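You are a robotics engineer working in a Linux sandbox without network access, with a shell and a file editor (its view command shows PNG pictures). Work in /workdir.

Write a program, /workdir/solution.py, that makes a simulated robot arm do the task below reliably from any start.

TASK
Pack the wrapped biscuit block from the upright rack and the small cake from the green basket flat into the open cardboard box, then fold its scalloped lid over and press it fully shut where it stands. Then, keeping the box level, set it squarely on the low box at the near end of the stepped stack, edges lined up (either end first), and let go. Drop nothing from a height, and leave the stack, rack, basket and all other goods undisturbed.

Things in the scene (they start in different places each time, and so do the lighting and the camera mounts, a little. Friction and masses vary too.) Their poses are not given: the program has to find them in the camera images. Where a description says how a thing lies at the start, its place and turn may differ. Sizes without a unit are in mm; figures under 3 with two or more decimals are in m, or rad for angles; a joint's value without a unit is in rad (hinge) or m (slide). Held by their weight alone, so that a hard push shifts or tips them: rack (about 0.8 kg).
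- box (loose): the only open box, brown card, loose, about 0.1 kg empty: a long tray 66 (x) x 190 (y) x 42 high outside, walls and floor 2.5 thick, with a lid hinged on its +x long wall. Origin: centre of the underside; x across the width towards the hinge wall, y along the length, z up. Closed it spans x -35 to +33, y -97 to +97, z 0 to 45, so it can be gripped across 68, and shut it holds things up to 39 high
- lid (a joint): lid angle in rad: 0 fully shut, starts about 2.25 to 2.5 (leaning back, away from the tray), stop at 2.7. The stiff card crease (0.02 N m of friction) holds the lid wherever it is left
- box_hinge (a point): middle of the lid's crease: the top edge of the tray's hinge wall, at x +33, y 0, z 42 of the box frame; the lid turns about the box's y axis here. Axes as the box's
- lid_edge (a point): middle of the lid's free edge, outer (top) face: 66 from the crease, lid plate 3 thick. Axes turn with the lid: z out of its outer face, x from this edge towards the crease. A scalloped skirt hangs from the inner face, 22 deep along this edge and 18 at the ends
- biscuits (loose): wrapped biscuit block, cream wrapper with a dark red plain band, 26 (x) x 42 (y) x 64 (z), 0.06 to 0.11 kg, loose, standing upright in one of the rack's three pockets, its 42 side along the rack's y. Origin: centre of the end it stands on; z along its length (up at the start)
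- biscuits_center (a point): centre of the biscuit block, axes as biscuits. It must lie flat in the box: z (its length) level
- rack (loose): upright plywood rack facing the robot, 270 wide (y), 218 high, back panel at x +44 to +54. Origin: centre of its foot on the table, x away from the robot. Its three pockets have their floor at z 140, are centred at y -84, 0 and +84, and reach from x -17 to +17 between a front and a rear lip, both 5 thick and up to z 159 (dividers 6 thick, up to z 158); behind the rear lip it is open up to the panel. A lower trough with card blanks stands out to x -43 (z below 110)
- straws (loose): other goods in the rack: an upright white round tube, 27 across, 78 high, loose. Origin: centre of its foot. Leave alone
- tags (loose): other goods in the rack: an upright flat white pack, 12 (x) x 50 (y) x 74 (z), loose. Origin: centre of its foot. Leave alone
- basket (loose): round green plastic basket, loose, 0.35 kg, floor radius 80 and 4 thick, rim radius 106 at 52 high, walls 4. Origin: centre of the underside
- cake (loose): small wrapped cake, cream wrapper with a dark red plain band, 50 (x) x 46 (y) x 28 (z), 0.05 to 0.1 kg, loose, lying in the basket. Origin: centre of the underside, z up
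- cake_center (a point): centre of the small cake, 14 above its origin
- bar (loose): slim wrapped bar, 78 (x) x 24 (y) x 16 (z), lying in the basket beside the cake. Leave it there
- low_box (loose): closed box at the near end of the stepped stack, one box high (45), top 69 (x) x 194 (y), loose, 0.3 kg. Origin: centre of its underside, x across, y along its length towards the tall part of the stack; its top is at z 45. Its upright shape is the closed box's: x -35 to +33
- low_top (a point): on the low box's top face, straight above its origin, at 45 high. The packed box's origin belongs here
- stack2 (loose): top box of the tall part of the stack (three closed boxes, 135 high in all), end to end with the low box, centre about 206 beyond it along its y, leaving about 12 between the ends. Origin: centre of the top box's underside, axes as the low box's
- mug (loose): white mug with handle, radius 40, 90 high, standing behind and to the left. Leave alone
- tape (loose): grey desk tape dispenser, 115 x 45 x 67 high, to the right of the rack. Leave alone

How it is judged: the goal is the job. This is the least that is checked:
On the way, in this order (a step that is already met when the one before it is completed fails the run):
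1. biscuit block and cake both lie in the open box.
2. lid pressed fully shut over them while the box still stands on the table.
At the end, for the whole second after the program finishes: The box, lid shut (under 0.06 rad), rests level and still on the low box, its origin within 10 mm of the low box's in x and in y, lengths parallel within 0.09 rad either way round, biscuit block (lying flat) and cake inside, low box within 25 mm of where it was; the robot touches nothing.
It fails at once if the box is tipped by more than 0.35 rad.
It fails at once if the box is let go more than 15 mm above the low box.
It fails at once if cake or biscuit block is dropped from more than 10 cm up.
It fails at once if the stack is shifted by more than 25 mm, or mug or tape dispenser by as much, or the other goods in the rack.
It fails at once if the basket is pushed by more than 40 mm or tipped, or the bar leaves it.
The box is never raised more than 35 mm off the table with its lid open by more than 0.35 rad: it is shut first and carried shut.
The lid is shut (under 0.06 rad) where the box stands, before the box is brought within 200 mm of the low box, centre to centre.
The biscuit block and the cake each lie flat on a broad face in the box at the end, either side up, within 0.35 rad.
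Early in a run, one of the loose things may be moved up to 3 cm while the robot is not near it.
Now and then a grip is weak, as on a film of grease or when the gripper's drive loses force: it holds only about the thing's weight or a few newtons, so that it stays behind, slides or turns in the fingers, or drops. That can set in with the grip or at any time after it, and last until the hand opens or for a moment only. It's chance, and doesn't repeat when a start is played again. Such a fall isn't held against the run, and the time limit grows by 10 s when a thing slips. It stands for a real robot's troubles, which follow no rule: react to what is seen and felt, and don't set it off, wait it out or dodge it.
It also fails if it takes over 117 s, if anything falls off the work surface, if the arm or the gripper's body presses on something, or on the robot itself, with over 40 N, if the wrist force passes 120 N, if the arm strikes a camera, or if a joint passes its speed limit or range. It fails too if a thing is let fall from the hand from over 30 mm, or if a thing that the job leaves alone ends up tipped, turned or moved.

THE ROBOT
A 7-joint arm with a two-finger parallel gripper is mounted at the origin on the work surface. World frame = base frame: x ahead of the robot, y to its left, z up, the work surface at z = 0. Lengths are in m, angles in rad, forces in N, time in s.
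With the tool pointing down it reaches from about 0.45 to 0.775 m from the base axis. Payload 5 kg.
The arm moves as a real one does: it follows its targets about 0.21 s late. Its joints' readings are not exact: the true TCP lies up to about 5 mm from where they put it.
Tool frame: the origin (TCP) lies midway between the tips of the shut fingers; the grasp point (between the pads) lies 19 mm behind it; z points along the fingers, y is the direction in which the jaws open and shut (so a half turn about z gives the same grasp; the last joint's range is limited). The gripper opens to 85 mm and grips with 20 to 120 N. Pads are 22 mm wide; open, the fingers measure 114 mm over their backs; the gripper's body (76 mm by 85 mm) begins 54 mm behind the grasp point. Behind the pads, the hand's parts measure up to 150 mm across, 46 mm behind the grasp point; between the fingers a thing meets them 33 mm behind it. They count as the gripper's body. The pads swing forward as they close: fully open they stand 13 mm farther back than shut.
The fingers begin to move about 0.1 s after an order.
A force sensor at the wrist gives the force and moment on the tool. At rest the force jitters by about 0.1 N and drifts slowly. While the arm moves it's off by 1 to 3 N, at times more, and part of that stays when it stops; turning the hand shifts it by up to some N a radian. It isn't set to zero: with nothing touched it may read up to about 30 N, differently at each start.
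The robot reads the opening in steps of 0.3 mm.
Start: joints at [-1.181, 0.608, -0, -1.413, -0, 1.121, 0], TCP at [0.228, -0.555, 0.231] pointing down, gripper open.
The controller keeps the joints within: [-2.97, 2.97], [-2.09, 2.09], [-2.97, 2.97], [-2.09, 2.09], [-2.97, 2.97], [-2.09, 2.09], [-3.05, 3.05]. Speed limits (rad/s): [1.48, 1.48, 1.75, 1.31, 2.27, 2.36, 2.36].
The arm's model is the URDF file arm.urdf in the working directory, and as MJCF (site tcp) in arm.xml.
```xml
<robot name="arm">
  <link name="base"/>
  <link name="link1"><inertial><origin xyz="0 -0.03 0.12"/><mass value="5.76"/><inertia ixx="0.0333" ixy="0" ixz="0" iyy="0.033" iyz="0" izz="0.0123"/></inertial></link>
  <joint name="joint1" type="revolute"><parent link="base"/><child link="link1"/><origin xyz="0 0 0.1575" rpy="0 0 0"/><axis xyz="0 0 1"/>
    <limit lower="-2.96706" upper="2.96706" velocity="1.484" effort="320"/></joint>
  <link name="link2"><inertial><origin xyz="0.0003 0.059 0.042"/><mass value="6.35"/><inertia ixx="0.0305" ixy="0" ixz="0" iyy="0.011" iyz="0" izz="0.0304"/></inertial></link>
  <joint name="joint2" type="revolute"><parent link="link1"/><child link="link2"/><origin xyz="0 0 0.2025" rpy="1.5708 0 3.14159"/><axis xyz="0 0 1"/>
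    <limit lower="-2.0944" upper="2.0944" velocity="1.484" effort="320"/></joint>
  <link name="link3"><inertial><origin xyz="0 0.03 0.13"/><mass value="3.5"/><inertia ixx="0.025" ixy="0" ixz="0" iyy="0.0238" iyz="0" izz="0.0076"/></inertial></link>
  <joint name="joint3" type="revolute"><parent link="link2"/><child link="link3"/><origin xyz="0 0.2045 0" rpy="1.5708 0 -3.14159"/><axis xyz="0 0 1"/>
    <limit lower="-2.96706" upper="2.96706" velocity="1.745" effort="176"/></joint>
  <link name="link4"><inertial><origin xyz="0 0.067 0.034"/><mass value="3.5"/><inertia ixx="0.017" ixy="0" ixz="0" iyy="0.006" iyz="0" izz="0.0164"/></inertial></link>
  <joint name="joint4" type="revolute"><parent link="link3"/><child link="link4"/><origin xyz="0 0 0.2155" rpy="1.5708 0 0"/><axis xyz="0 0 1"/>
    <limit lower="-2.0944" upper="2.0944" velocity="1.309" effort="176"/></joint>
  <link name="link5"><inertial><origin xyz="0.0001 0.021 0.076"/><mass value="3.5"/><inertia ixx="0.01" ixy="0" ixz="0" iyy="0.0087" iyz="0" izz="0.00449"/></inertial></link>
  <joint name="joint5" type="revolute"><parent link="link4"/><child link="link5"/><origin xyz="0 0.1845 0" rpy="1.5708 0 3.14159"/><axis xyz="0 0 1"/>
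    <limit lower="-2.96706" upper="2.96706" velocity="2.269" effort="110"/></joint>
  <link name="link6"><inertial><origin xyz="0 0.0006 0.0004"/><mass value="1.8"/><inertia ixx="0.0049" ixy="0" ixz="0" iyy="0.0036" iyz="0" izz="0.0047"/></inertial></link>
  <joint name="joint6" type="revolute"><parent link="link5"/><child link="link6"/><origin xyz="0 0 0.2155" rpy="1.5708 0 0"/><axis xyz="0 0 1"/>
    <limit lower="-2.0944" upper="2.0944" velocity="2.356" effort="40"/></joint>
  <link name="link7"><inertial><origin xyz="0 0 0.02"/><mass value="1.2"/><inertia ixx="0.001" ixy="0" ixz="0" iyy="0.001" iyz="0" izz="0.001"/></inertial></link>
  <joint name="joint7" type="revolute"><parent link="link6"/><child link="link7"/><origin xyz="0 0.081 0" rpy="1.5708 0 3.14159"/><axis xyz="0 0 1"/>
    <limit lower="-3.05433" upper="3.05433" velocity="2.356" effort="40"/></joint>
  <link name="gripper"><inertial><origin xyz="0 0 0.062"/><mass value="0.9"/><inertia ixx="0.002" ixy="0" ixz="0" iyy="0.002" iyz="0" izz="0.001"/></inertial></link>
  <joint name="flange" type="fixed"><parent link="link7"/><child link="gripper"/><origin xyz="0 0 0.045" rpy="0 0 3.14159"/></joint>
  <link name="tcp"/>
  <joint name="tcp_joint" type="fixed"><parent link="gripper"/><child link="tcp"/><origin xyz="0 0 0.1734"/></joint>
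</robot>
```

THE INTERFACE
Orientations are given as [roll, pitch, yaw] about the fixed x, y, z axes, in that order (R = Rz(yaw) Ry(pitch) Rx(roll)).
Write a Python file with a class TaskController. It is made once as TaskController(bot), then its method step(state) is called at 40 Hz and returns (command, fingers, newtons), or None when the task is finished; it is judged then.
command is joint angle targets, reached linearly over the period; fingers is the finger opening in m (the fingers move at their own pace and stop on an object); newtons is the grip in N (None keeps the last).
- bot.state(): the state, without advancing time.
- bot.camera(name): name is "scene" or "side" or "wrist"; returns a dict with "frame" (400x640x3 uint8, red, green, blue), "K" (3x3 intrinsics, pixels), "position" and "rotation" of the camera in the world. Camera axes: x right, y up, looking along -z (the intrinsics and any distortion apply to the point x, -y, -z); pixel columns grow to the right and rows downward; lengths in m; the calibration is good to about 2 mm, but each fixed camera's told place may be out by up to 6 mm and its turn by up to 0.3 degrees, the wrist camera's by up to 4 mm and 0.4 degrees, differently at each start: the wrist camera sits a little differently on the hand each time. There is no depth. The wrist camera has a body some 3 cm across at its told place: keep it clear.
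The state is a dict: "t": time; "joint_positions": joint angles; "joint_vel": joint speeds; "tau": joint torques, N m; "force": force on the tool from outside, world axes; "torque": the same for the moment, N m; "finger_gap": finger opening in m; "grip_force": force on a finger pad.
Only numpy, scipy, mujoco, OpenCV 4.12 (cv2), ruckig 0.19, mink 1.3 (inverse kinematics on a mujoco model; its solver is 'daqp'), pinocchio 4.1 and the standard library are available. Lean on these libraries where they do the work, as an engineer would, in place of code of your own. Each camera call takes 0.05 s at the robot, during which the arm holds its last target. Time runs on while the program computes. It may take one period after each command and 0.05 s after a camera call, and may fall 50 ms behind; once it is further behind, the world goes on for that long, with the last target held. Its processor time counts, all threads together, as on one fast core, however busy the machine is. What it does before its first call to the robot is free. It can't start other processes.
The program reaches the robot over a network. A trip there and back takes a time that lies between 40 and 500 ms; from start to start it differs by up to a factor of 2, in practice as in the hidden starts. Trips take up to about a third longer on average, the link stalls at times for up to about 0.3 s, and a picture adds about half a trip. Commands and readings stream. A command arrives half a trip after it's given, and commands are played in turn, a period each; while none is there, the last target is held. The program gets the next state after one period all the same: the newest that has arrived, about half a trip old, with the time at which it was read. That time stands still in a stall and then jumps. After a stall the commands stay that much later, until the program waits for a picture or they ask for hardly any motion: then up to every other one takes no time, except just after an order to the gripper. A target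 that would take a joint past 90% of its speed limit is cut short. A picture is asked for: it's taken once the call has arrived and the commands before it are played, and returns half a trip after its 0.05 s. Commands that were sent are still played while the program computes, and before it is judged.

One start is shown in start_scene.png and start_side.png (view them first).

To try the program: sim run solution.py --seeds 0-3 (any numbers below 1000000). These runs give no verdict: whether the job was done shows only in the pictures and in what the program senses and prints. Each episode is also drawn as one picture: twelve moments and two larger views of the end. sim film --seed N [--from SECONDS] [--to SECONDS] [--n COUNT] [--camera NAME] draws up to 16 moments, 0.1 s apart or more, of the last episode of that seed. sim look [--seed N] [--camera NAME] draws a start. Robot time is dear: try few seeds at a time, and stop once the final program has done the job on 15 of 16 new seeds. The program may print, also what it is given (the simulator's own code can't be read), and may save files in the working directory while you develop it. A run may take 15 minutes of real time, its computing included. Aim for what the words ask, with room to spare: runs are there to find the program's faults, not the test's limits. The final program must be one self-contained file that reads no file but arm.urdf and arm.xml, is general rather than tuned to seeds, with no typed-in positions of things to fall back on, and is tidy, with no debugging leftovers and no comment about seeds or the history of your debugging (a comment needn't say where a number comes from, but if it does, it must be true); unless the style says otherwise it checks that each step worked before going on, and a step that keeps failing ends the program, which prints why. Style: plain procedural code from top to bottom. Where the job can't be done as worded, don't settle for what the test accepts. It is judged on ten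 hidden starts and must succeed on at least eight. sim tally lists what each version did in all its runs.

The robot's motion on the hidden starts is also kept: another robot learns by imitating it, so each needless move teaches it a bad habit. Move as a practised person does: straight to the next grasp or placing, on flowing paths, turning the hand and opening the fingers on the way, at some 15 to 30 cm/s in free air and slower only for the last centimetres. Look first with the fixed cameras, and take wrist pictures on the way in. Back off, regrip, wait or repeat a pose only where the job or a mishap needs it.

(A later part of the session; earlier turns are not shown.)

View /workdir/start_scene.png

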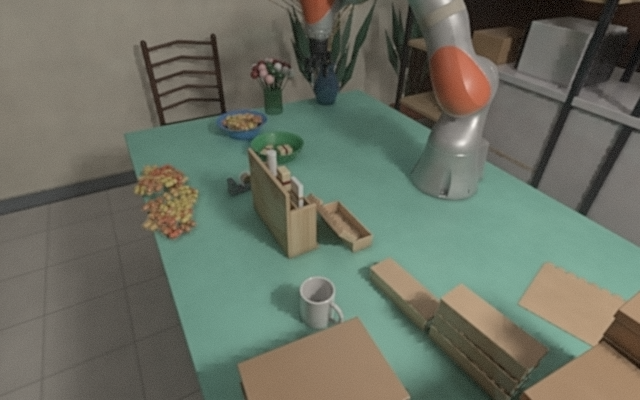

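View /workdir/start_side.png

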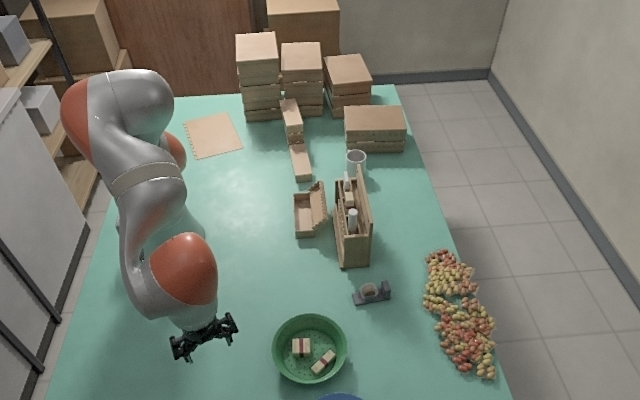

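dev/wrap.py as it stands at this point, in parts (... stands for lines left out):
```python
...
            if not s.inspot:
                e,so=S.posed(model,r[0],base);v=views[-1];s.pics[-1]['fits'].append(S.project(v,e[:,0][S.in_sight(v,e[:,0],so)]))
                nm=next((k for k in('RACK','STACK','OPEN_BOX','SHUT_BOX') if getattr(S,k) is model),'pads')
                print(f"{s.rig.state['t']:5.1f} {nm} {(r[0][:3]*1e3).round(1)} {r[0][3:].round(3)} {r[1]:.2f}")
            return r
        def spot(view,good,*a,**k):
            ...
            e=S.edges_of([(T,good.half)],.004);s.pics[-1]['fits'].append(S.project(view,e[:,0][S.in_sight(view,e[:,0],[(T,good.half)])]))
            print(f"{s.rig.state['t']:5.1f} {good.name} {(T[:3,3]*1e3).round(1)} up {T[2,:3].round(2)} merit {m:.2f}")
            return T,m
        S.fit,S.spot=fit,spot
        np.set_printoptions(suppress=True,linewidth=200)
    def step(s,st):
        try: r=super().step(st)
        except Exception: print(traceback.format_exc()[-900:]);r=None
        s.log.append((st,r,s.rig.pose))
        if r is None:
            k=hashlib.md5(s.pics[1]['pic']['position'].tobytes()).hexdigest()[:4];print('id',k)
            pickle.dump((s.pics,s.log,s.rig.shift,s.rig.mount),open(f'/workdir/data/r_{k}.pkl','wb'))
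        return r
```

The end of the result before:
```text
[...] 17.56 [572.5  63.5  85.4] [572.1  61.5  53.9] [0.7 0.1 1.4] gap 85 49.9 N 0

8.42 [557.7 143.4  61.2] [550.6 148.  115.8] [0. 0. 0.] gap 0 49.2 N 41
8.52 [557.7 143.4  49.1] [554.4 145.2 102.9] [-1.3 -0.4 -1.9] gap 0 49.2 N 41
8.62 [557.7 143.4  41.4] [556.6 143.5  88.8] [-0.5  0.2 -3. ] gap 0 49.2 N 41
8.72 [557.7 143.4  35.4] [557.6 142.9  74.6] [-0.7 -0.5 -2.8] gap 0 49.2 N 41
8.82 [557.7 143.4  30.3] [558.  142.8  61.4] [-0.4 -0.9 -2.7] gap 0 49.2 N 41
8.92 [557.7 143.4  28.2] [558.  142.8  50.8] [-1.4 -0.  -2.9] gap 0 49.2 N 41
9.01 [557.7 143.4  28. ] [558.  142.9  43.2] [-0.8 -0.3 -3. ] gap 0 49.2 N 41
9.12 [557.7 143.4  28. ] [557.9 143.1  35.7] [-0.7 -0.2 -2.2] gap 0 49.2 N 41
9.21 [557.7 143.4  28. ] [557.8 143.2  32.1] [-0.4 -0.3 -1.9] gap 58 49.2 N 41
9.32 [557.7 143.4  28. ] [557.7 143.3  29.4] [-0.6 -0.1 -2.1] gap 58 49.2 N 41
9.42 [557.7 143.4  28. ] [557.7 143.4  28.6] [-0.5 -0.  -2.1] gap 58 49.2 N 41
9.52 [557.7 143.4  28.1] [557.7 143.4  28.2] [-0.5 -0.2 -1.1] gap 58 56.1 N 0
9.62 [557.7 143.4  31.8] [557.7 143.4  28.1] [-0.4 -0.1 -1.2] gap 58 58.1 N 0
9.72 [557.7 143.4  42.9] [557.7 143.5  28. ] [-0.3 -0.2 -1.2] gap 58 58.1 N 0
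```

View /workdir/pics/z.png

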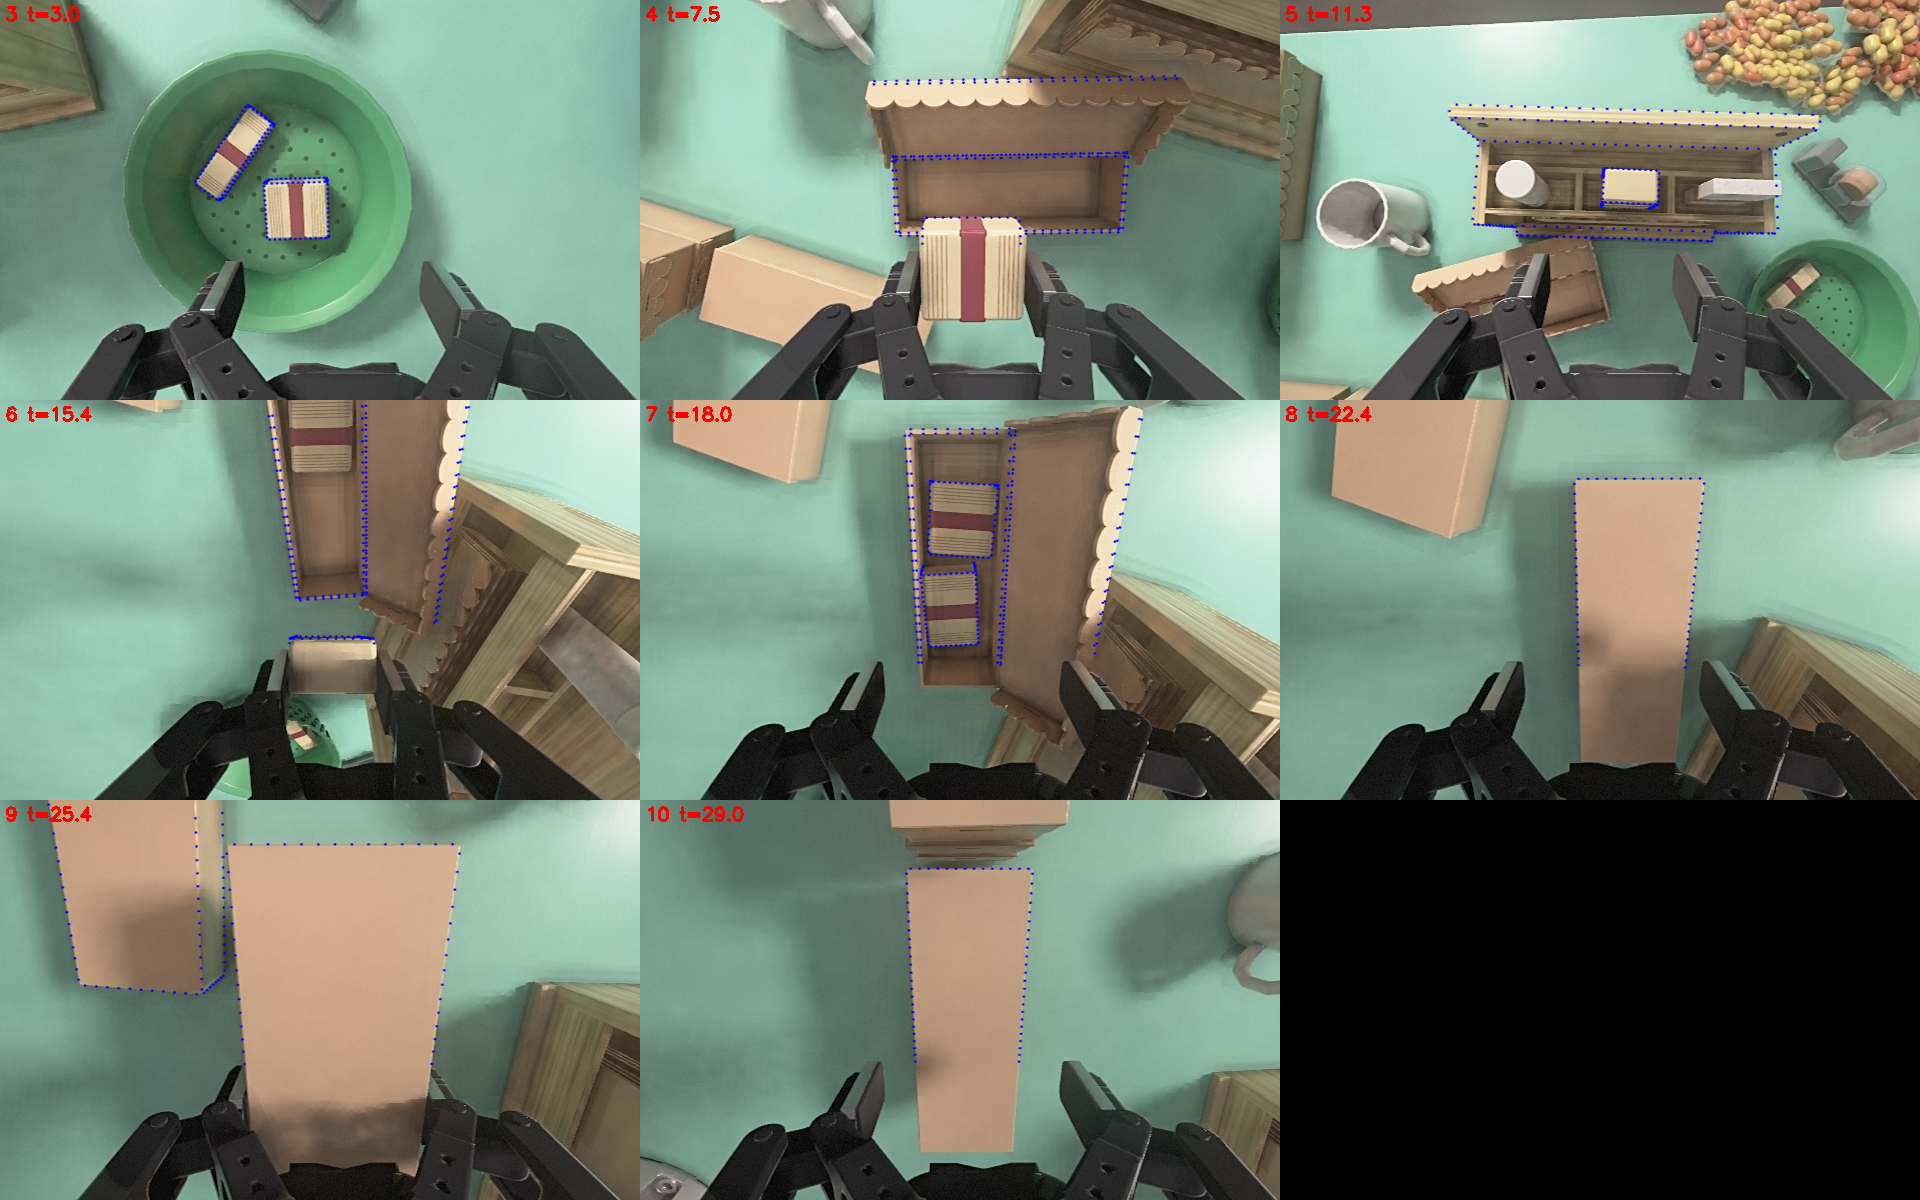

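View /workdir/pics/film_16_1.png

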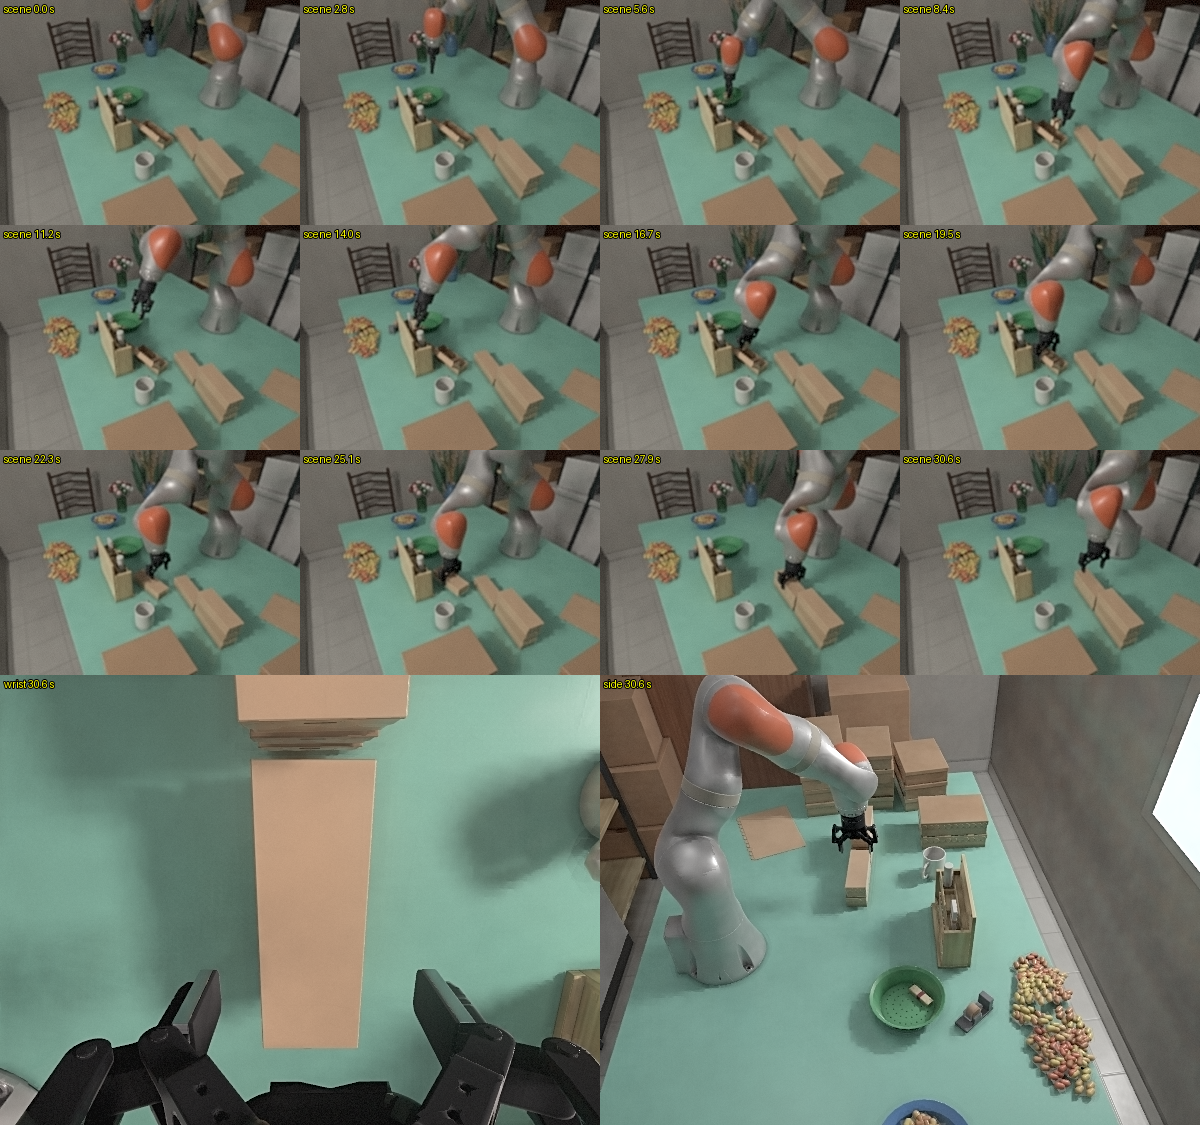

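```bash
cd /workdir; python - <<'E'
s=open('solution.py').read()
def rep(a,b,n=1):
    global s
    assert s.count(a)>=1,a
    s=s.replace(a,b)
def cut(a,b,new):
    global s
    i=s.index(a);j=s.index(b,i);s=s[:i]+new+s[j:]
rep("GRIP = 40 ","GRIP = 25 ");rep("BUMP = 25 ","BUMP = 15 ")
rep('''        solids += [cuboid(-12, 12, s * (g - .5), s * (g + 15), tip - 40, tip + 1),
                   cuboid(-21, 21, s * (g - 2), s * (g + 33), -110, tip - 35)]''','''        solids += [cuboid(-12, 12, s * (g + 1.5), s * (g + 15), tip - 40, tip + 1),
                   cuboid(-21, 21, s * (g + 1.5), s * (g + 33), -110, tip - 35),
                   cuboid(-21, 21, s * (g - 12), s * g, -110, tip - 46)]''')
rep('''POCKETS = np''','''MUG = shape([cuboid(-35, 35, -35, 35, 0, 90)], 10 * MM)
MUG_ROOM = [cuboid(-68, 68, -28, 28, 0, 90), cuboid(-28, 28, -68, 68, 0, 90), cuboid(-50, 50, -50, 50, 0, 90)]
POCKETS = np''')
rep('''FLAT, ON_SIDE, ON_END = EYE, frame(roll=np.pi / 2), frame(pitch=np.pi / 2)
''','''FLAT, ON_SIDE, ON_END = EYE, frame(roll=np.pi / 2), frame(pitch=np.pi / 2)
ANY_REST = [FLAT, ON_SIDE, ON_END, *(frame(**{axis: angle}) for axis in ("pitch", "roll") for angle in (-.9, -.45, .45, .9))]
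''')
rep("TRIES = 4\n","TRIES = 4\nRECOGNISED = 1.5                        # least merit at which a good counts as found\n")
cut("def warm_mask","def placed",'''def warm(view):
    """1 on card and wood, 0 on green."""
    return ramp(view.hue, 138, 113)


def white(view):
    return ramp(view.colour, .16, .1) * ramp(view.hue, 156, 150)


''')
rep('''def search(views, model, pose, places):
    """The pose, from among and around the places (x, y, yaw), at which the model best fills a warm outline."""
    masks = [warm_mask(view) for view in views]
''','''def search(views, model, pose, places, paint=warm):
    """The pose, from among and around the places (x, y, yaw), at which the model best fills a patch of paint.

    What is hidden counts as nearly filled, so that it shows no outline.
    """
    masks = [np.where(silhouette(view, view.blockers), .9, paint(view)).astype(np.float32) for view in views]
''')
cut("def resting","def hue_of",'''def resting(good, centres, yaws, floor, rests=(FLAT,)):
    """Candidate frames of a good that rests on a floor, over each of the centres (x, y)."""
    batches = []
    for rest, yaw in itertools.product(rests, yaws):
        batch = np.tile(frame(z=floor + np.abs(rest[2, :3]) @ good.half, yaw=yaw) @ rest, (len(centres), 1, 1))
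        batch[:, :2, 3] = centres
        batches.append(batch)
    return np.concatenate(batches)


def around(point, reach, step):
    return point[:2] + grid(span(reach, step), span(reach, step))


def wrapper_masks(view, backdrop):
    """Where the picture shows red band, cream wrapper and either; backdrop is the hue of the card or wood around."""
    band = ramp(view.hue, 32, 12) * ramp(view.colour, .1, .18)
    cream = ramp(view.hue, backdrop + 2, backdrop + 9) * ramp(view.hue, 135, 120) * ramp(view.colour, .05, .1)
    masks = band, cream, cv2.morphologyEx(np.maximum(band, cream), cv2.MORPH_CLOSE, np.ones((5, 5)))
    hidden = silhouette(view, view.blockers)
    for mask in masks:
        mask[hidden] = .3
    return masks


def likeness(view, masks, good, frames):
    """How well each frame explains the picture: cream faces, the red band, and an end to both at the outline."""
    band, cream, either = masks
    turns, centres = frames[:, :3, :3].transpose(0, 2, 1), frames[:, None, :3, 3]
    pixels = project(view, good.points @ turns + centres)
    facing = ((good.normals @ turns) * (view.T[:3, 3] - centres)).sum(2).clip(0) * np.where(good.on_band, 3, 1)
    faces = (np.where(good.on_band, sample(band, pixels), sample(cream, pixels)) * facing).sum(1) / facing.sum(1)
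    inner, outer = (sample(either, project(view, (good.edges[:, 0] + s * 4 * MM * good.edges[:, 2]) @ turns + centres))
                    for s in (-1, 1))
    return faces + 1.5 * (inner - outer).mean(1)


def spot(view, good, frames, spread, backdrop=44., axes=EYE, keep=3):
    """Refine the likeliest candidate frames of a good; returns the best one and its merit. spread is along the axes."""
    masks, results = wrapper_masks(view, backdrop), []
    filled = sample(cv2.blur(masks[2], (7, 7)), project(view, frames[:, None, :3, 3]))[:, 0]
    frames = frames[filled >= .7 * filled.max()]
    score = np.concatenate([likeness(view, masks, good, frames[i:i + 4000]) for i in range(0, len(frames), 4000)])
    for _ in range(keep):
        start = frames[score.argmax()]
        base = axes.copy()
        base[:3, 3] = start[:3, 3]
        turn = np.linalg.inv(base) @ start
        model = shape([(turn, good.half)], 3.5 * MM, marks=[(turn, np.array([good.band, *good.half[1:]]))])
        pose, support = fit([view], model, pose_of(), spread, (5, 3, 2, 2), base)
        results.append((base @ frame(*pose[:6]) @ turn, support))
        alike = np.abs(np.einsum("nij,ij->nj", frames[:, :3, :3], start[:3, :3])).min(1) > .97
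        score[alike & (np.linalg.norm(frames[:, :3, 3] - start[:3, 3], axis=1) < 7 * MM)] = -np.inf
    merit = likeness(view, masks, good, np.array([T for T, _ in results])) + [support for _, support in results]
    return results[merit.argmax()][0], float(merit.max())


''')
rep("held_width=0., shift","held_width=0., calm=None, lost_at=None,\n                  shift")
rep("recent, calm, trail = [rig.pose] * len(window), rig.state[\"force\"], [rig.pose]","recent, trail = [rig.pose] * len(window), [rig.pose]")
cut("        if np.linalg.norm(rig.state[\"force\"] - calm)","        recent = [*recent[1:], pose]",'''        if len(trail) > 25 and np.linalg.norm(rig.state["force"] - rig.calm) > BUMP:
            for earlier in trail[:-30:-1]:
                yield from steer(rig, earlier)
            raise Mishap("the hand bumped into something")
        if lost_grip(rig):
            rig.held_width, rig.lost_at = 0., measured_hand(rig)[:3, 3]
            for _ in window:
                recent = [*recent[1:], recent[-1]]
                yield from steer(rig, window @ recent / window.sum())
            raise Mishap("it slipped from the fingers")
''')
rep('''rig.state["finger_gap"] < rig.held_width - 7 * MM''','''rig.state["finger_gap"] < rig.held_width / 2''')
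cut("def settle","def grasp","")
cut("    if abs(gap - width) > 6 * MM:","def wrist_view",'''    if abs(gap - width) > 6 * MM:
        rig.gap = opening
        yield from hold(rig, .5)
        raise Mishap(f"the fingers stopped at {gap / MM:.0f} mm, not at {width / MM:.0f}")
    rig.held_width = gap


def release(rig, gap):
    """Let the arm come to rest, open the fingers to gap and check that they have let go."""
    yield from hold(rig, .2)
    width, rig.held_width, rig.gap = rig.held_width, 0., gap
    yield from hold(rig, .3)
    for _ in range(80):
        if rig.state["finger_gap"] > width + 1.5 * MM:
            return
        yield command(rig)
    raise GiveUp("the fingers don't open")


def retried(what, attempt):
    """Run attempt(again) until it ends without a Mishap."""
    for count in range(TRIES):
        try:
            return (yield from attempt(count > 0))
        except Mishap as mishap:
            print(f"While {what}: {mishap}.")
    raise GiveUp(f"{what} failed {TRIES} times")


''')
rep("    rig.gap, gaps = 0., []\n","    opening, rig.gap, gaps = rig.gap, 0., []\n")
rep("or gap < width - 7 * MM:","or gap < width / 2:")
rep('''    view = make_view(rig.bot.camera("wrist"), rig.shift)
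''','''    """A wrist picture. They are taken in free air, so this is also when the force sensor's zero is renewed."""
    view = make_view(rig.bot.camera("wrist"), rig.shift)
    rig.calm = rig.state["force"]
''')
cut("def survey","def incline",'''def find_roughly(views, name, model, pose, places):
    """Find a card or wooden thing in the fixed views, and hide it from later searches."""
    pose, support = fit(views, model, search(views, model, pose, places), pose_of(.01, .01, 0, .1), (4, 3, 2), outline=True)
    if support < .1:
        raise Mishap(f"the {name} is not to be seen")
    for view in views:
        view.blockers += posed(model, pose)[1]
    return pose


def survey(rig):
    """Rough poses of everything from the side and scene cameras."""
    views = [make_view(rig.bot.camera(name)) for name in ("side", "scene")]
    places = grid(TABLE_X, TABLE_Y, span(.84, .14))
    world = Record(where={})
    world.rack = find_roughly(views, "rack", RACK, pose_of(), places)
    world.stack = find_roughly(views, "stack", STACK, pose_of(), places)
    world.box = find_roughly(views, "box", OPEN_BOX, pose_of(lid=2.37), places)
    world.mug = search(views, MUG, pose_of(), grid(TABLE_X, TABLE_Y, [0]), white)
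    world.basket = find_basket(views[0], grid(TABLE_X, TABLE_Y))
    world.pocket = find_pocket(views, world.rack)
    look_in_basket(views[0], world)
    return world


def look_in_basket(view, world):
    """Find the cake and the bar; returns the merit of the cake's fit."""
    for good in BAR, CAKE:
        frames = resting(good, around(world.basket, 60 * MM, 6 * MM), HALF_TURN, BASKET_FLOOR)
        world.where[good.name], merit = spot(view, good, frames, pose_of(.01, .01, .001, .2), keep=2)
    return merit


# ---------------------------------------------------------------- packing

def rack_and_mug(world):
    return moved(frame(*world.rack[:6]), RACK_ROOM + RACK_GOODS) + moved(frame(*world.mug[:2]), MUG_ROOM)


def other_goods(world, good):
    return [other for other in (CAKE, BISCUITS, BAR) if other is not good and other.name in world.where]


def obstacles(world, good):
    """The solids that the fingers must miss when they take a good."""
    return [*moved(frame(*world.rack[:6]), RACK_ROOM), *moved(frame(*world.basket), BASKET_WALL),
            *posed(OPEN_BOX, world.box)[1], *posed(STACK, world.stack)[1],
            *((world.where[other.name], other.half) for other in other_goods(world, good))]


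def travel_height(world, start, end, low):
    """low, unless the straight way at that height would come close to the rack or the stack."""
    line = np.c_[np.linspace(start[:2], end[:2], 12), np.full(12, .12)]
    solids = moved(frame(*world.rack[:6]), RACK_ROOM) + posed(STACK, world.stack)[1]
    return low if clearance(line, solids) > .065 else .28


def travel(rig, world, pose, gap=None):
    """Up, across and down to a pose."""
    height = max(pose[2], travel_height(world, rig.pose, pose, .14))
    yield from move(rig, leg(eased(np.r_[rig.pose[:2], max(height, rig.pose[2]), rig.pose[3:]]), blend=.04),
                    leg(eased(np.r_[pose[:2], height, pose[3:]]), blend=.04, gap=gap), leg(pose))


''')
rep("TRIES = 4\n","TRIES = 4\nTABLE_X, TABLE_Y = np.arange(.28, .86, .016), np.arange(-.56, .56, .016)   # where things are looked for\nHALF_TURN = np.arange(12) * np.pi / 12\n")
cut("def look_in_hand","def finger_at",'''def look_in_hand(view, good, expected):
    """Where the good sits in the tool frame: as expected, unless it has clearly slid or turned between the pads."""
    spread, pivot = pose_of(.004, .001, .004, .01, .1, .01), frame(z=-8 * MM)
    T, merit = spot(view, good, (view.hand @ expected)[None], spread, axes=view.hand, keep=1)
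    frames = np.array([view.hand @ frame(x, 0, z) @ pivot @ frame(pitch=a) @ np.linalg.inv(pivot) @ expected
                       for x, z, a in grid(span(8 * MM, 4 * MM), np.arange(-3, 13, 3) * MM, span(1.2, .12))])
    slipped, slipped_merit = spot(view, good, frames, spread, axes=view.hand)
    if slipped_merit > max(merit + .2, RECOGNISED):
        T, merit = slipped, slipped_merit
    return np.linalg.inv(view.hand) @ T if merit > RECOGNISED else expected


def find_cake(rig, world):
    """Go over the cake in the basket and find it exactly."""
    preferred = (rig.pose[3] + world.box[3]) / 2
    yield from move(rig, leg(eased(raised(plan_grasp(world, CAKE, preferred).pose, .1))))
    view = wrist_view(rig)
    world.basket = find_basket(view, around(world.basket, .05, .01))
    if look_in_basket(view, world) < RECOGNISED:
        raise Mishap("it is unclear in the wrist picture")


def look_in_rack(view, world):
    """Find the biscuit block upright in its pocket; returns its frame and the merit of the fit."""
    view.scenery = moved(frame(*world.rack[:6]), RACK_ROOM[:1])
    centres = apply(frame(*world.rack[:6]), grid(span(4 * MM, 2 * MM), world.pocket + span(20 * MM, 2 * MM), [0]))
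    frames = resting(BISCUITS, centres[:, :2], world.rack[3] + span(.12, .06), world.rack[2] + POCKET_FLOOR, [ON_END])
    return spot(view, BISCUITS, frames, pose_of(.005, .005, .001, .1), hue_of(view, RACK, world.rack) - 1)


def over_rack(world):
    return eased(hand_pose(on(world.rack, -.06, world.pocket, .27), world.rack[3], .44))


def find_biscuits(rig, world):
    """Go from the box to over the rack and find the biscuit block exactly."""
    world.where[BISCUITS.name] = frame(*on(world.rack, 0, world.pocket, POCKET_FLOOR + BISCUITS.half[0])) @ ON_END
    yield from move(rig, leg(raised(rig.pose, .04), MEDIUM),
                    leg(eased(np.r_[rig.pose[:2], .25, rig.pose[3:]]), blend=.12, gap=62 * MM), leg(over_rack(world)))
    view = wrist_view(rig)
    rack, support = refind(view, RACK, world.rack, pose_of(.02, .02, .002, .1))
    if support < .25:
        raise Mishap("the rack is unclear in the wrist picture")
    world.rack, world.pocket = rack, find_pocket([view], rack)
    world.where[BISCUITS.name], merit = look_in_rack(view, world)
    if merit < RECOGNISED - .3:
        raise Mishap("it is unclear in the wrist picture")


def look_anywhere(view, world, good, centres):
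    """Find a good however it has fallen: over any of the centres, on the table, in the box or on the rack."""
    view.scenery = posed(OPEN_BOX, world.box)[1]
    for other in other_goods(world, good):
        T = world.where[other.name]
        T, merit = spot(view, other, T[None], pose_of(.005, .005, .002, .1), keep=1)
        if merit > RECOGNISED + .5:
            view.blockers.append((T, other.half))
    masks, frames = wrapper_masks(view, 48), []
    local = apply(np.linalg.inv(frame(*world.rack[:6])), np.c_[centres, 0 * centres[:, 0]])
    on_rack = (np.abs(local[:, 0] - .005) < .04) & (np.abs(local[:, 1]) < .135)
    for floor, where, rests in (.002, ~on_rack, ANY_REST), (.03, ~on_rack, [FLAT]), (.15, on_rack, ANY_REST):
        points = np.c_[centres, np.full(len(centres), floor + .02)]
        banded = sample(cv2.dilate(masks[0], np.ones((15, 15))), project(view, points)[:, None])[:, 0]
        frames.append(resting(good, centres[np.argsort(-banded * where)[:min(120, (banded * where > .5).sum())]],
                              HALF_TURN, floor, rests))
    frames = np.concatenate([*frames, world.where[good.name][None]])
    results = [spot(view, good, frames, pose_of(.01, .01, .005, .2, .2, .2), keep=6)]
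    if good is BISCUITS and on_rack.any():
        results.append(look_in_rack(view, world))
    return max(results, key=lambda result: result[1])


def find_again(rig, world, good):
    """Look for a good where it was last seen or lost, and failing that where the side camera sees it."""
    place = world.where[good.name][:3, 3] if rig.lost_at is None else rig.lost_at
    rig.lost_at = None
    for _ in range(2):
        height = travel_height(world, place, place, .16)
        yield from travel(rig, world, hand_pose([*place[:2], height], rig.pose[3]), OPEN)
        view = wrist_view(rig)
        T, merit = look_anywhere(view, world, good, around(place, .15, 6 * MM))
        if merit > RECOGNISED:
            world.where[good.name] = T
            return
        side = make_view(rig.bot.camera("side"))
        place = look_anywhere(side, world, good, grid(TABLE_X, TABLE_Y))[0][:3, 3]
    raise Mishap("it is not to be seen")


def take(rig, world, good):
    """Take a good from where it was just seen; returns the grip."""
    grip = plan_grasp(world, good, rig.pose[3])
    approach = grip.pose - np.r_[22 * MM * hand_frame(grip.pose)[:3, 2], 0, 0, 0]
    over = eased(np.r_[approach[:2], max(approach[2] + .02, rig.pose[2] - .04), approach[3:]])
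    yield from move(rig, leg(over, blend=.03, gap=grip.gap), leg(approach, MEDIUM), leg(grip.pose, SLOW))
    yield from grasp(rig, grip.width)
    grip.in_hand = np.linalg.inv(hand_frame(grip.pose)) @ world.where[good.name]
    grip.in_hand[1, 3] = 0
    return grip


def lay_in_box(rig, world, good, grip):
    """Carry the held good over the box, look at both, lower it to the floor and let go."""
    above = plan_set_down(world, good, grip, grip.in_hand)
    above = eased(np.r_[above[:2], .165 if grip.across else .14, above[3:]])
    if abs(rig.pose[2] - POCKET_FLOOR - .05) < .03:
        out = raised(rig.pose, .035)
        clear = out + (above - out) * [0, 0, 0, .5, .7, 0]
        clear[:2] -= .1 * np.array([np.cos(world.rack[3]), np.sin(world.rack[3])])
        way = [leg(raised(rig.pose, .022), .1), leg(out, MEDIUM, .012), leg(eased(clear), blend=.05)]
    else:
        height = travel_height(world, rig.pose, above, above[2])
        way = [leg(raised(rig.pose, .02), MEDIUM), leg(np.r_[rig.pose[:2], height, rig.pose[3:]], blend=.07)]
        way += [leg(np.r_[above[:2], height, above[3:]], blend=.04)] if height > above[2] else []
    yield from move(rig, *way, leg(above))

    view = wrist_view(rig)
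    in_hand = look_in_hand(view, good, grip.in_hand)
    view.blockers.append((view.hand @ in_hand, good.half + MM))
    look_at_box(view, world, 40 * MM)
    down = plan_set_down(world, good, grip, in_hand)
    yield from move(rig, leg(raised(down, .075), blend=.02), leg(raised(down, .02), MEDIUM), leg(down, SLOW))
    yield from release(rig, grip.width + 8 * MM)
    world.where[good.name] = frame(*world.box[:6]) @ frame(0, good.slot, BOX_FLOOR + good.half[2], np.pi / 2)


def lies_packed(world, good, slack):
    """Whether a good lies flat on the box's floor, no further than slack from its slot."""
    T = np.linalg.inv(frame(*world.box[:6])) @ world.where[good.name]
    return abs(T[2, 2]) > .97 and T[2, 3] < 24 * MM and abs(T[0, 3]) < 14 * MM and abs(T[1, 3] - good.slot) < slack


def pack(rig, world, good, find):
    """Find a good, take it and lay it in the box. After a mishap, go on from wherever the good then is."""
    grip = None

    def attempt(again):
        nonlocal grip
        if not rig.held_width:
            yield from find_again(rig, world, good) if again or not find else find(rig, world)
            if lies_packed(world, good, 8 * MM if good is CAKE else 35 * MM):
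                return
            grip = yield from take(rig, world, good)
        yield from lay_in_box(rig, world, good, grip)

    yield from retried(f"packing the {good.name}", attempt)


def check_packing(rig, world):
    """Rise over the box, turned for the lid, and return a good that doesn't lie flat in it, if there is one."""
    yield from move(rig, leg(np.r_[rig.pose[:2], max(rig.pose[2], .11), rig.pose[3:]], blend=.03),
                    leg(hand_pose(on(world.box, .01, -.01, .125), world.box[3] + np.pi / 2), gap=OPEN))
    view = wrist_view(rig)
    look_at_box(view, world, 20 * MM)
    view.scenery = posed(OPEN_BOX, world.box)[1]
    for good in BISCUITS, CAKE:
        centres = apply(frame(*world.box[:6]), grid(span(8 * MM, 4 * MM), good.slot + span(32 * MM, 4 * MM), [0]))
        frames = resting(good, centres[:, :2], world.box[3] + HALF_TURN, world.box[2] + BOX_FLOOR, ANY_REST[:3])
        world.where[good.name], merit = spot(view, good, frames, pose_of(.01, .01, .003, .2, .1, .1),
                                             hue_of(view, OPEN_BOX, world.box) + 2)
        if merit < RECOGNISED + .5 or not lies_packed(world, good, 40 * MM):
            return good
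    return None


# ---------------------------------------------------------------- the lid

''')
rep("def plan_grasp(rig, world,","def plan_grasp(world,")
cut("def plan_hook","class TaskController",'''def plan_hook(world):
    """Where along the lid and how leant the finger gets behind it: in the middle and upright, where there is room."""
    solids, options = rack_and_mug(world), []
    for y, lean in itertools.product(span(75 * MM, 25 * MM), (0, .1, .2, .3)):
        pose = behind_lid(world.box, world.box[6], y, 12 * MM, 3 * MM, lean)
        room = min(clearance(apply(hand_frame(raised(pose, h)), hand_probes(OPEN)), solids) for h in (0, .02, .04))
        options.append((500 * max(0, 8 * MM - room) + 20 * abs(y) + 3 * lean + 100 * (not reachable(pose)), y, lean))
    return min(options)[1:]


def fold_lid(rig, world):
    """Fold the lid over in one stroke of the far finger, which follows its arc; returns the pose of the press."""
    box, start, y, legs = world.box, world.box[6], 0., []
    if start > 1.5:
        y, lean = plan_hook(world)
        yield from move(rig, leg(behind_lid(box, start, y, -.025, 4 * MM, lean), blend=.015, gap=OPEN),
                        leg(behind_lid(box, start, y, 12 * MM, 3 * MM, lean), .08))
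        for share in np.linspace(.93, 0, 8):
            legs.append(leg(behind_lid(box, 1.5 + share * (start - 1.5), y, (9 + 3 * share) * MM, 0, share * lean), .09))
    # The hand leans the other way as the lid comes down, which keeps the near finger off the table's things.
    for angle in np.linspace(min(start + .3, 1.35), .14, 9):
        x, _, z = apply(lid_frame(angle), [-(50 + 6 * angle) * MM, 0, 3 * MM])
        legs.append(leg(finger_at(box, x, y, z, .2 * (1 - angle / 1.5)), .1))
    shut = finger_at(box, -17 * MM, y, BOX_HEIGHT + 2 * MM, .2)
    yield from move(rig, *legs, leg(raised(shut, MM), .04))
    return shut


def press_lid(rig, shut):
    """Creep down until the lid pushes back, and check that it does so at the shut box's height."""
    free = rig.state["force"][2]
    for depth in np.arange(-MM, 3.5 * MM, 1.5 * MM * PERIOD):
        yield from steer(rig, raised(shut, -depth))
        if rig.state["force"][2] - free > 4:
            break
    else:
        raise Mishap("the finger found no lid to press")
    height = measured_hand(rig)[2, 3] - shut[2]
    print("press", height / MM, depth / MM)
    if height > 2 * MM:
        raise Mishap(f"the lid stops {height / MM:.0f} mm short")


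def look_at_lid(rig, world):
    """Rise over the box and find it with its lid at whatever angle."""
    yield from travel(rig, world, hand_pose(on(world.box, 0, 0, .14), world.box[3] + np.pi / 2), OPEN)
    view = wrist_view(rig)
    fits = [refind(view, OPEN_BOX, np.r_[world.box[:6], angle], pose_of(.02, .02, .002, .1, lid=.2), 0)
            for angle in np.arange(0, 2.7, .3)]
    world.box = max(fits, key=lambda found: found[1] + fit([view], OPEN_BOX, found[0], pose_of(lid=.05), (2,))[1])[0]


def shut_lid(rig, world, again):
    """Fold and press the lid, then rise over the box and find it exactly, shut."""
    if again:
        yield from look_at_lid(rig, world)
    yield from press_lid(rig, (yield from fold_lid(rig, world)))
    yield from move(rig, leg(raised(rig.pose, .02), MEDIUM, .015),
                    leg(hand_pose(on(world.box, 0, 0, .06), world.box[3] + np.pi / 2)))
    pose, support = refind(wrist_view(rig), SHUT_BOX, np.r_[world.box[:6], 0], pose_of(.02, .02, .001, .1), 20 * MM)
    if support < .4:
        raise Mishap("the box does not look shut")
    world.box = pose


# ---------------------------------------------------------------- stacking

def hand_for(T, in_hand):
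    """The hand pose that puts the held box at the frame T."""
    T = T @ np.linalg.inv(in_hand)
    return hand_pose(T[:3, 3], np.arctan2(T[1, 0], T[0, 0]), np.arcsin(T[2, 0]))


def plan_carry(world, lifted, in_hand):
    """The way to a pose just short of the low box and beside its line, from where the wrist camera sees its corner."""
    x, y, _ = apply(np.linalg.inv(frame(*world.stack[:6])), lifted[:3])
    straight = x * min(1, .12 / max(-y, MM))
    probes = np.vstack([hand_probes(68 * MM), apply(in_hand, SHUT_BOX.edges[::6, 0])])
    solids, options = [*rack_and_mug(world), posed(STACK, world.stack)[1][1]], []
    for side, bow in itertools.product((np.clip(straight, .055, .09), np.clip(straight, -.09, -.068)), (0, .03, .06, .1)):
        beside = hand_pose([*on(world.stack, side, -.12, 0)[:2], lifted[2]], world.stack[3] + np.pi / 2, lifted[4])
        middle = (lifted + beside) / 2
        middle[:2] *= 1 - bow / np.linalg.norm(middle[:2])
        legs = [leg(middle, blend=.2), leg(beside)]
        path = timed_path(lifted, legs)[0][::-4]
        room = clearance(np.vstack([apply(hand_frame(pose), probes) for pose in path]), solids)
        cost = abs(side - straight) + bow + 20 * max(0, .015 - room) + .3 * sum(not reachable(pose) for pose in path)
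        options.append(Record(cost=cost, legs=legs))
    return min(options, key=lambda option: option.cost).legs


def take_box(rig, world):
    """Grip the shut box deep across its middle; returns its frame in the tool frame."""
    in_hand = np.linalg.inv(frame(-MM, 0, 9 * MM - pad_setback(68 * MM), np.pi / 2, 0, np.pi))
    pose = hand_for(frame(*world.box[:6]), in_hand)
    yield from move(rig, leg(raised(pose, .05), MEDIUM, .005, OPEN), leg(raised(pose, .015), .1), leg(pose, SLOW))
    yield from grasp(rig, 68 * MM)
    return in_hand


def set_on_low_box(rig, world, in_hand):
    """Carry the held box level to the low box, look at both, set it down and let go."""
    here = hand_frame(rig.pose) @ in_hand
    lifted = hand_for(frame(*here[:2, 3], BOX_HEIGHT + .024, np.arctan2(here[1, 0], here[0, 0])), in_hand)
    yield from move(rig, leg(lifted, MEDIUM, .02), *plan_carry(world, lifted, in_hand))

    view = wrist_view(rig)
    fits = [fit([view], SHUT_BOX, pose_of(z=z, roll=roll), pose_of(.001, .01, .01, .01, .01, .1), (24, 12, 6, 3, 2),
                view.hand @ in_hand, outline=True) for z, roll in ((0, 0), (-.015, 0), (-.008, -.2), (-.008, .2))]
    slip, support = max(fits, key=lambda found: round(found[1], 1))
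    if support > .3:
        in_hand = in_hand @ frame(*slip[:6])
    view.blockers += moved(view.hand @ in_hand, [cuboid(-36, 34, -98, 98, 0, 46)])
    stack, support = refind(view, STACK, world.stack, pose_of(.02, .02, .001, .03), 30 * MM)
    end = apply(frame(*stack[:6]), grid(span(30 * MM, 5 * MM), [-97 * MM], [BOX_HEIGHT]))
    if support > .3:
        world.stack = stack
    if support <= .3 or in_sight(view, end).sum() < 3:
        raise Mishap("the low box is unclear in the wrist picture")

    down = hand_for(frame(*world.stack[:6]) @ frame(z=BOX_HEIGHT + .5 * MM), in_hand)
    over = raised(down, .024)
    rise = [leg(np.r_[rig.pose[:2], over[2], rig.pose[3], over[4:]], MEDIUM)] if over[2] > rig.pose[2] + 5 * MM else []
    yield from move(rig, *rise, leg(over, MEDIUM, .01), leg(down, .045))
    yield from release(rig, OPEN)
    world.box = world.stack + pose_of(z=BOX_HEIGHT)


def find_shut_box(rig, world):
    """Rise clear of the box and find it: on the low box, on the table, or with one end on the low box."""
    place, rig.lost_at = rig.pose[:3] if rig.lost_at is None else rig.lost_at, None
    yield from move(rig, leg(raised(rig.pose, .035), .1, gap=OPEN), leg(np.r_[place[:2], .14, rig.pose[3], 0, 0]))
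    view, found = wrist_view(rig), []
    for z, roll in (BOX_HEIGHT, 0), (0, 0), (BOX_HEIGHT / 2, .24):
        guess = pose_of(*place[:2], world.stack[2] + z, rig.pose[3] - np.pi / 2, roll=roll)
        found.append(refind(view, SHUT_BOX, guess, pose_of(.02, .02, .002 + roll / 20, .1, roll=roll), 50 * MM))
        if found[-1][1] > .75:
            break
    pose, support = max(found, key=lambda result: result[1])
    if support < .3:
        raise Mishap("the box is unclear in the wrist picture")
    world.box = pose


def sits_squarely(world):
    off = apply(np.linalg.inv(frame(*world.stack[:6])), world.box[:3]) - [0, 0, BOX_HEIGHT]
    print("final", off / MM, world.box[3] - world.stack[3])
    return np.abs(off).max() < 6 * MM and abs(world.box[3] - world.stack[3]) < .05


def stack_box(rig, world):
    """Set the shut box on the low box and check it. After a mishap, go on from wherever the box then is."""
    in_hand, seen = None, True

    def attempt(again):
        nonlocal in_hand, seen
        if not rig.held_width:
            if not seen:
                yield from find_shut_box(rig, world)
                if sits_squarely(world):
                    return
            seen = False
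            in_hand = yield from take_box(rig, world)
        yield from set_on_low_box(rig, world, in_hand)
        yield from find_shut_box(rig, world)
        seen = True
        if not sits_squarely(world):
            raise Mishap("it does not sit squarely")

    yield from retried("stacking the box", attempt)


# ---------------------------------------------------------------- the job

def do_job(rig):
    hand = measured_hand(rig)
    rig.arm.update(rig.state["joint_positions"])
    rig.pose, rig.calm = hand_pose(hand[:3, 3], np.arctan2(hand[1, 0], hand[0, 0])), rig.state["force"]
    calibrate_wrist(rig)
    world = survey(rig)

    yield from pack(rig, world, CAKE, find_cake)
    yield from pack(rig, world, BISCUITS, find_biscuits)
    for _ in range(TRIES):
        astray = yield from retried("checking the packing", lambda again: check_packing(rig, world))
        if astray is None:
            break
        print(f"The {astray.name} does not lie flat in the box.")
        yield from pack(rig, world, astray, None)
    else:
        raise GiveUp("the goods won't lie flat in the box")

    yield from retried("shutting the lid", lambda again: shut_lid(rig, world, again))
    yield from stack_box(rig, world)
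    print("The packed box stands on the low box.")


''')
open('solution.py','w').write(s)

s=open('dev/wrap.py').read()
s=s.replace("        S.fit,S.spot=fit,spot\n","""        S.fit,S.spot=fit,spot
        h0=S.look_in_hand
        def hand(view,good,exp):
            r=h0(view,good,exp);s.pics[-1]['exp']=(good.name,exp)
            print('   in hand d',((r-exp)[:3,3]*1e3).round(1),'turn',S.Rotation.from_matrix(r[:3,:3]@exp[:3,:3].T).as_rotvec().round(3));return r
        S.look_in_hand=hand
        p0=S.plan_hook
        def hook(w):
            r=p0(w);s.world=w;pose=S.behind_lid(w.box,w.box[6],r[0],.012,.003,r[1]);print('   hook',np.round(r,3),'room',round(1e3*S.clearance(S.apply(S.hand_frame(pose),S.hand_probes(.085)),S.rack_and_mug(w))),'mug',w.mug[:2].round(3));return r
        S.plan_hook=hook
""")
s=s.replace("                print(f\"{s.rig.state['t']:5.1f} {nm}","                if len(views)==1: print(f\"{s.rig.state['t']:5.1f} {nm}")
open('dev/wrap.py','w').write(s)
E
sim run dev/wrap.py --seeds 0,2,3
```

```text
seed 0: ran (2.34 s)
  peaks (forces smoothed over 0.04 s; joint_speed as a share of its limit): {'wrist_N': 0.03, 'joint_speed': 0.0}
  printed:
      0.0 pads [-1.5 -0.1 -1.1] [0. 0. 0. 0.] 0.98
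    ^^^^^^^^^^^^^^^^^^^^^^^^
      File "/workdir/solution.py", line 362, in search
        filled = sum(sample(mask, project(view, placed(core, places)), .9).mean(1) for view, mask in zip(views, masks))
      File "/workdir/solution.py", line 362, in <genexpr>
        filled = sum(sample(mask, project(view, placed(core, places)), .9).mean(1) for view, mask in zip(views, masks))
                     ~~~~~~^^^^^^^^^^^^^^^^^^^^^^^^^^^^^^^^^^^^^^^^^^^^^^^
      File "/workdir/solution.py", line 251, in sample
        return cv2.remap(image, pixels.astype(np.float32), None, cv2.INTER_LINEAR, borderValue=outside)
               ~~~~~~~~~^^^^^^^^^^^^^^^^^^^^^^^^^^^^^^^^^^^^^^^^^^^^^^^^^^^^^^^^^^^^^^^^^^^^^^^^^^^^^^^
    cv2.error: OpenCV(4.12.0) /io/opencv/modules/imgproc/src/imgwarp.cpp:1713: error: (-215:Assertion failed) dst.cols < SHRT_MAX && dst.rows < SHRT_MAX && src.cols < SHRT_MAX && src.rows < SHRT_MAX in function 'remap'
    
    
    id 1a63
seed 2: ran (2.48 s)
  peaks (forces smoothed over 0.04 s; joint_speed as a share of its limit): {'wrist_N': 0.03, 'joint_speed': 0.0}
  printed:
      0.0 pads [-2.5 -0.9  0.3] [0. 0. 0. 0.] 0.98
    ^^^^^^^^^^^^^^^^^^^^^^^^
      File "/workdir/solution.py", line 362, in search
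        filled = sum(sample(mask, project(view, placed(core, places)), .9).mean(1) for view, mask in zip(views, masks))
      File "/workdir/solution.py", line 362, in <genexpr>
        filled = sum(sample(mask, project(view, placed(core, places)), .9).mean(1) for view, mask in zip(views, masks))
                     ~~~~~~^^^^^^^^^^^^^^^^^^^^^^^^^^^^^^^^^^^^^^^^^^^^^^^
      File "/workdir/solution.py", line 251, in sample
        return cv2.remap(image, pixels.astype(np.float32), None, cv2.INTER_LINEAR, borderValue=outside)
               ~~~~~~~~~^^^^^^^^^^^^^^^^^^^^^^^^^^^^^^^^^^^^^^^^^^^^^^^^^^^^^^^^^^^^^^^^^^^^^^^^^^^^^^^
    cv2.error: OpenCV(4.12.0) /io/opencv/modules/imgproc/src/imgwarp.cpp:1713: error: (-215:Assertion failed) dst.cols < SHRT_MAX && dst.rows < SHRT_MAX && src.cols < SHRT_MAX && src.rows < SHRT_MAX in function 'remap'
    
    
    id 00a8
seed 3: ran (2.16 s)
  peaks (forces smoothed over 0.04 s; joint_speed as a share of its limit): {'wrist_N': 0.03, 'joint_speed': 0.0}
  printed:
      0.0 pads [ 0.8 -1.3 -1.4] [0. 0. 0. 0.] 1.00
    ^^^^^^^^^^^^^^^^^^^^^^^^
      File "/workdir/solution.py", line 362, in search
        filled = sum(sample(mask, project(view, placed(core, places)), .9).mean(1) for view, mask in zip(views, masks))
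      File "/workdir/solution.py", line 362, in <genexpr>
        filled = sum(sample(mask, project(view, placed(core, places)), .9).mean(1) for view, mask in zip(views, masks))
                     ~~~~~~^^^^^^^^^^^^^^^^^^^^^^^^^^^^^^^^^^^^^^^^^^^^^^^
      File "/workdir/solution.py", line 251, in sample
        return cv2.remap(image, pixels.astype(np.float32), None, cv2.INTER_LINEAR, borderValue=outside)
               ~~~~~~~~~^^^^^^^^^^^^^^^^^^^^^^^^^^^^^^^^^^^^^^^^^^^^^^^^^^^^^^^^^^^^^^^^^^^^^^^^^^^^^^^
    cv2.error: OpenCV(4.12.0) /io/opencv/modules/imgproc/src/imgwarp.cpp:1713: error: (-215:Assertion failed) dst.cols < SHRT_MAX && dst.rows < SHRT_MAX && src.cols < SHRT_MAX && src.rows < SHRT_MAX in function 'remap'
    
    
    id cbb1
3 run
```

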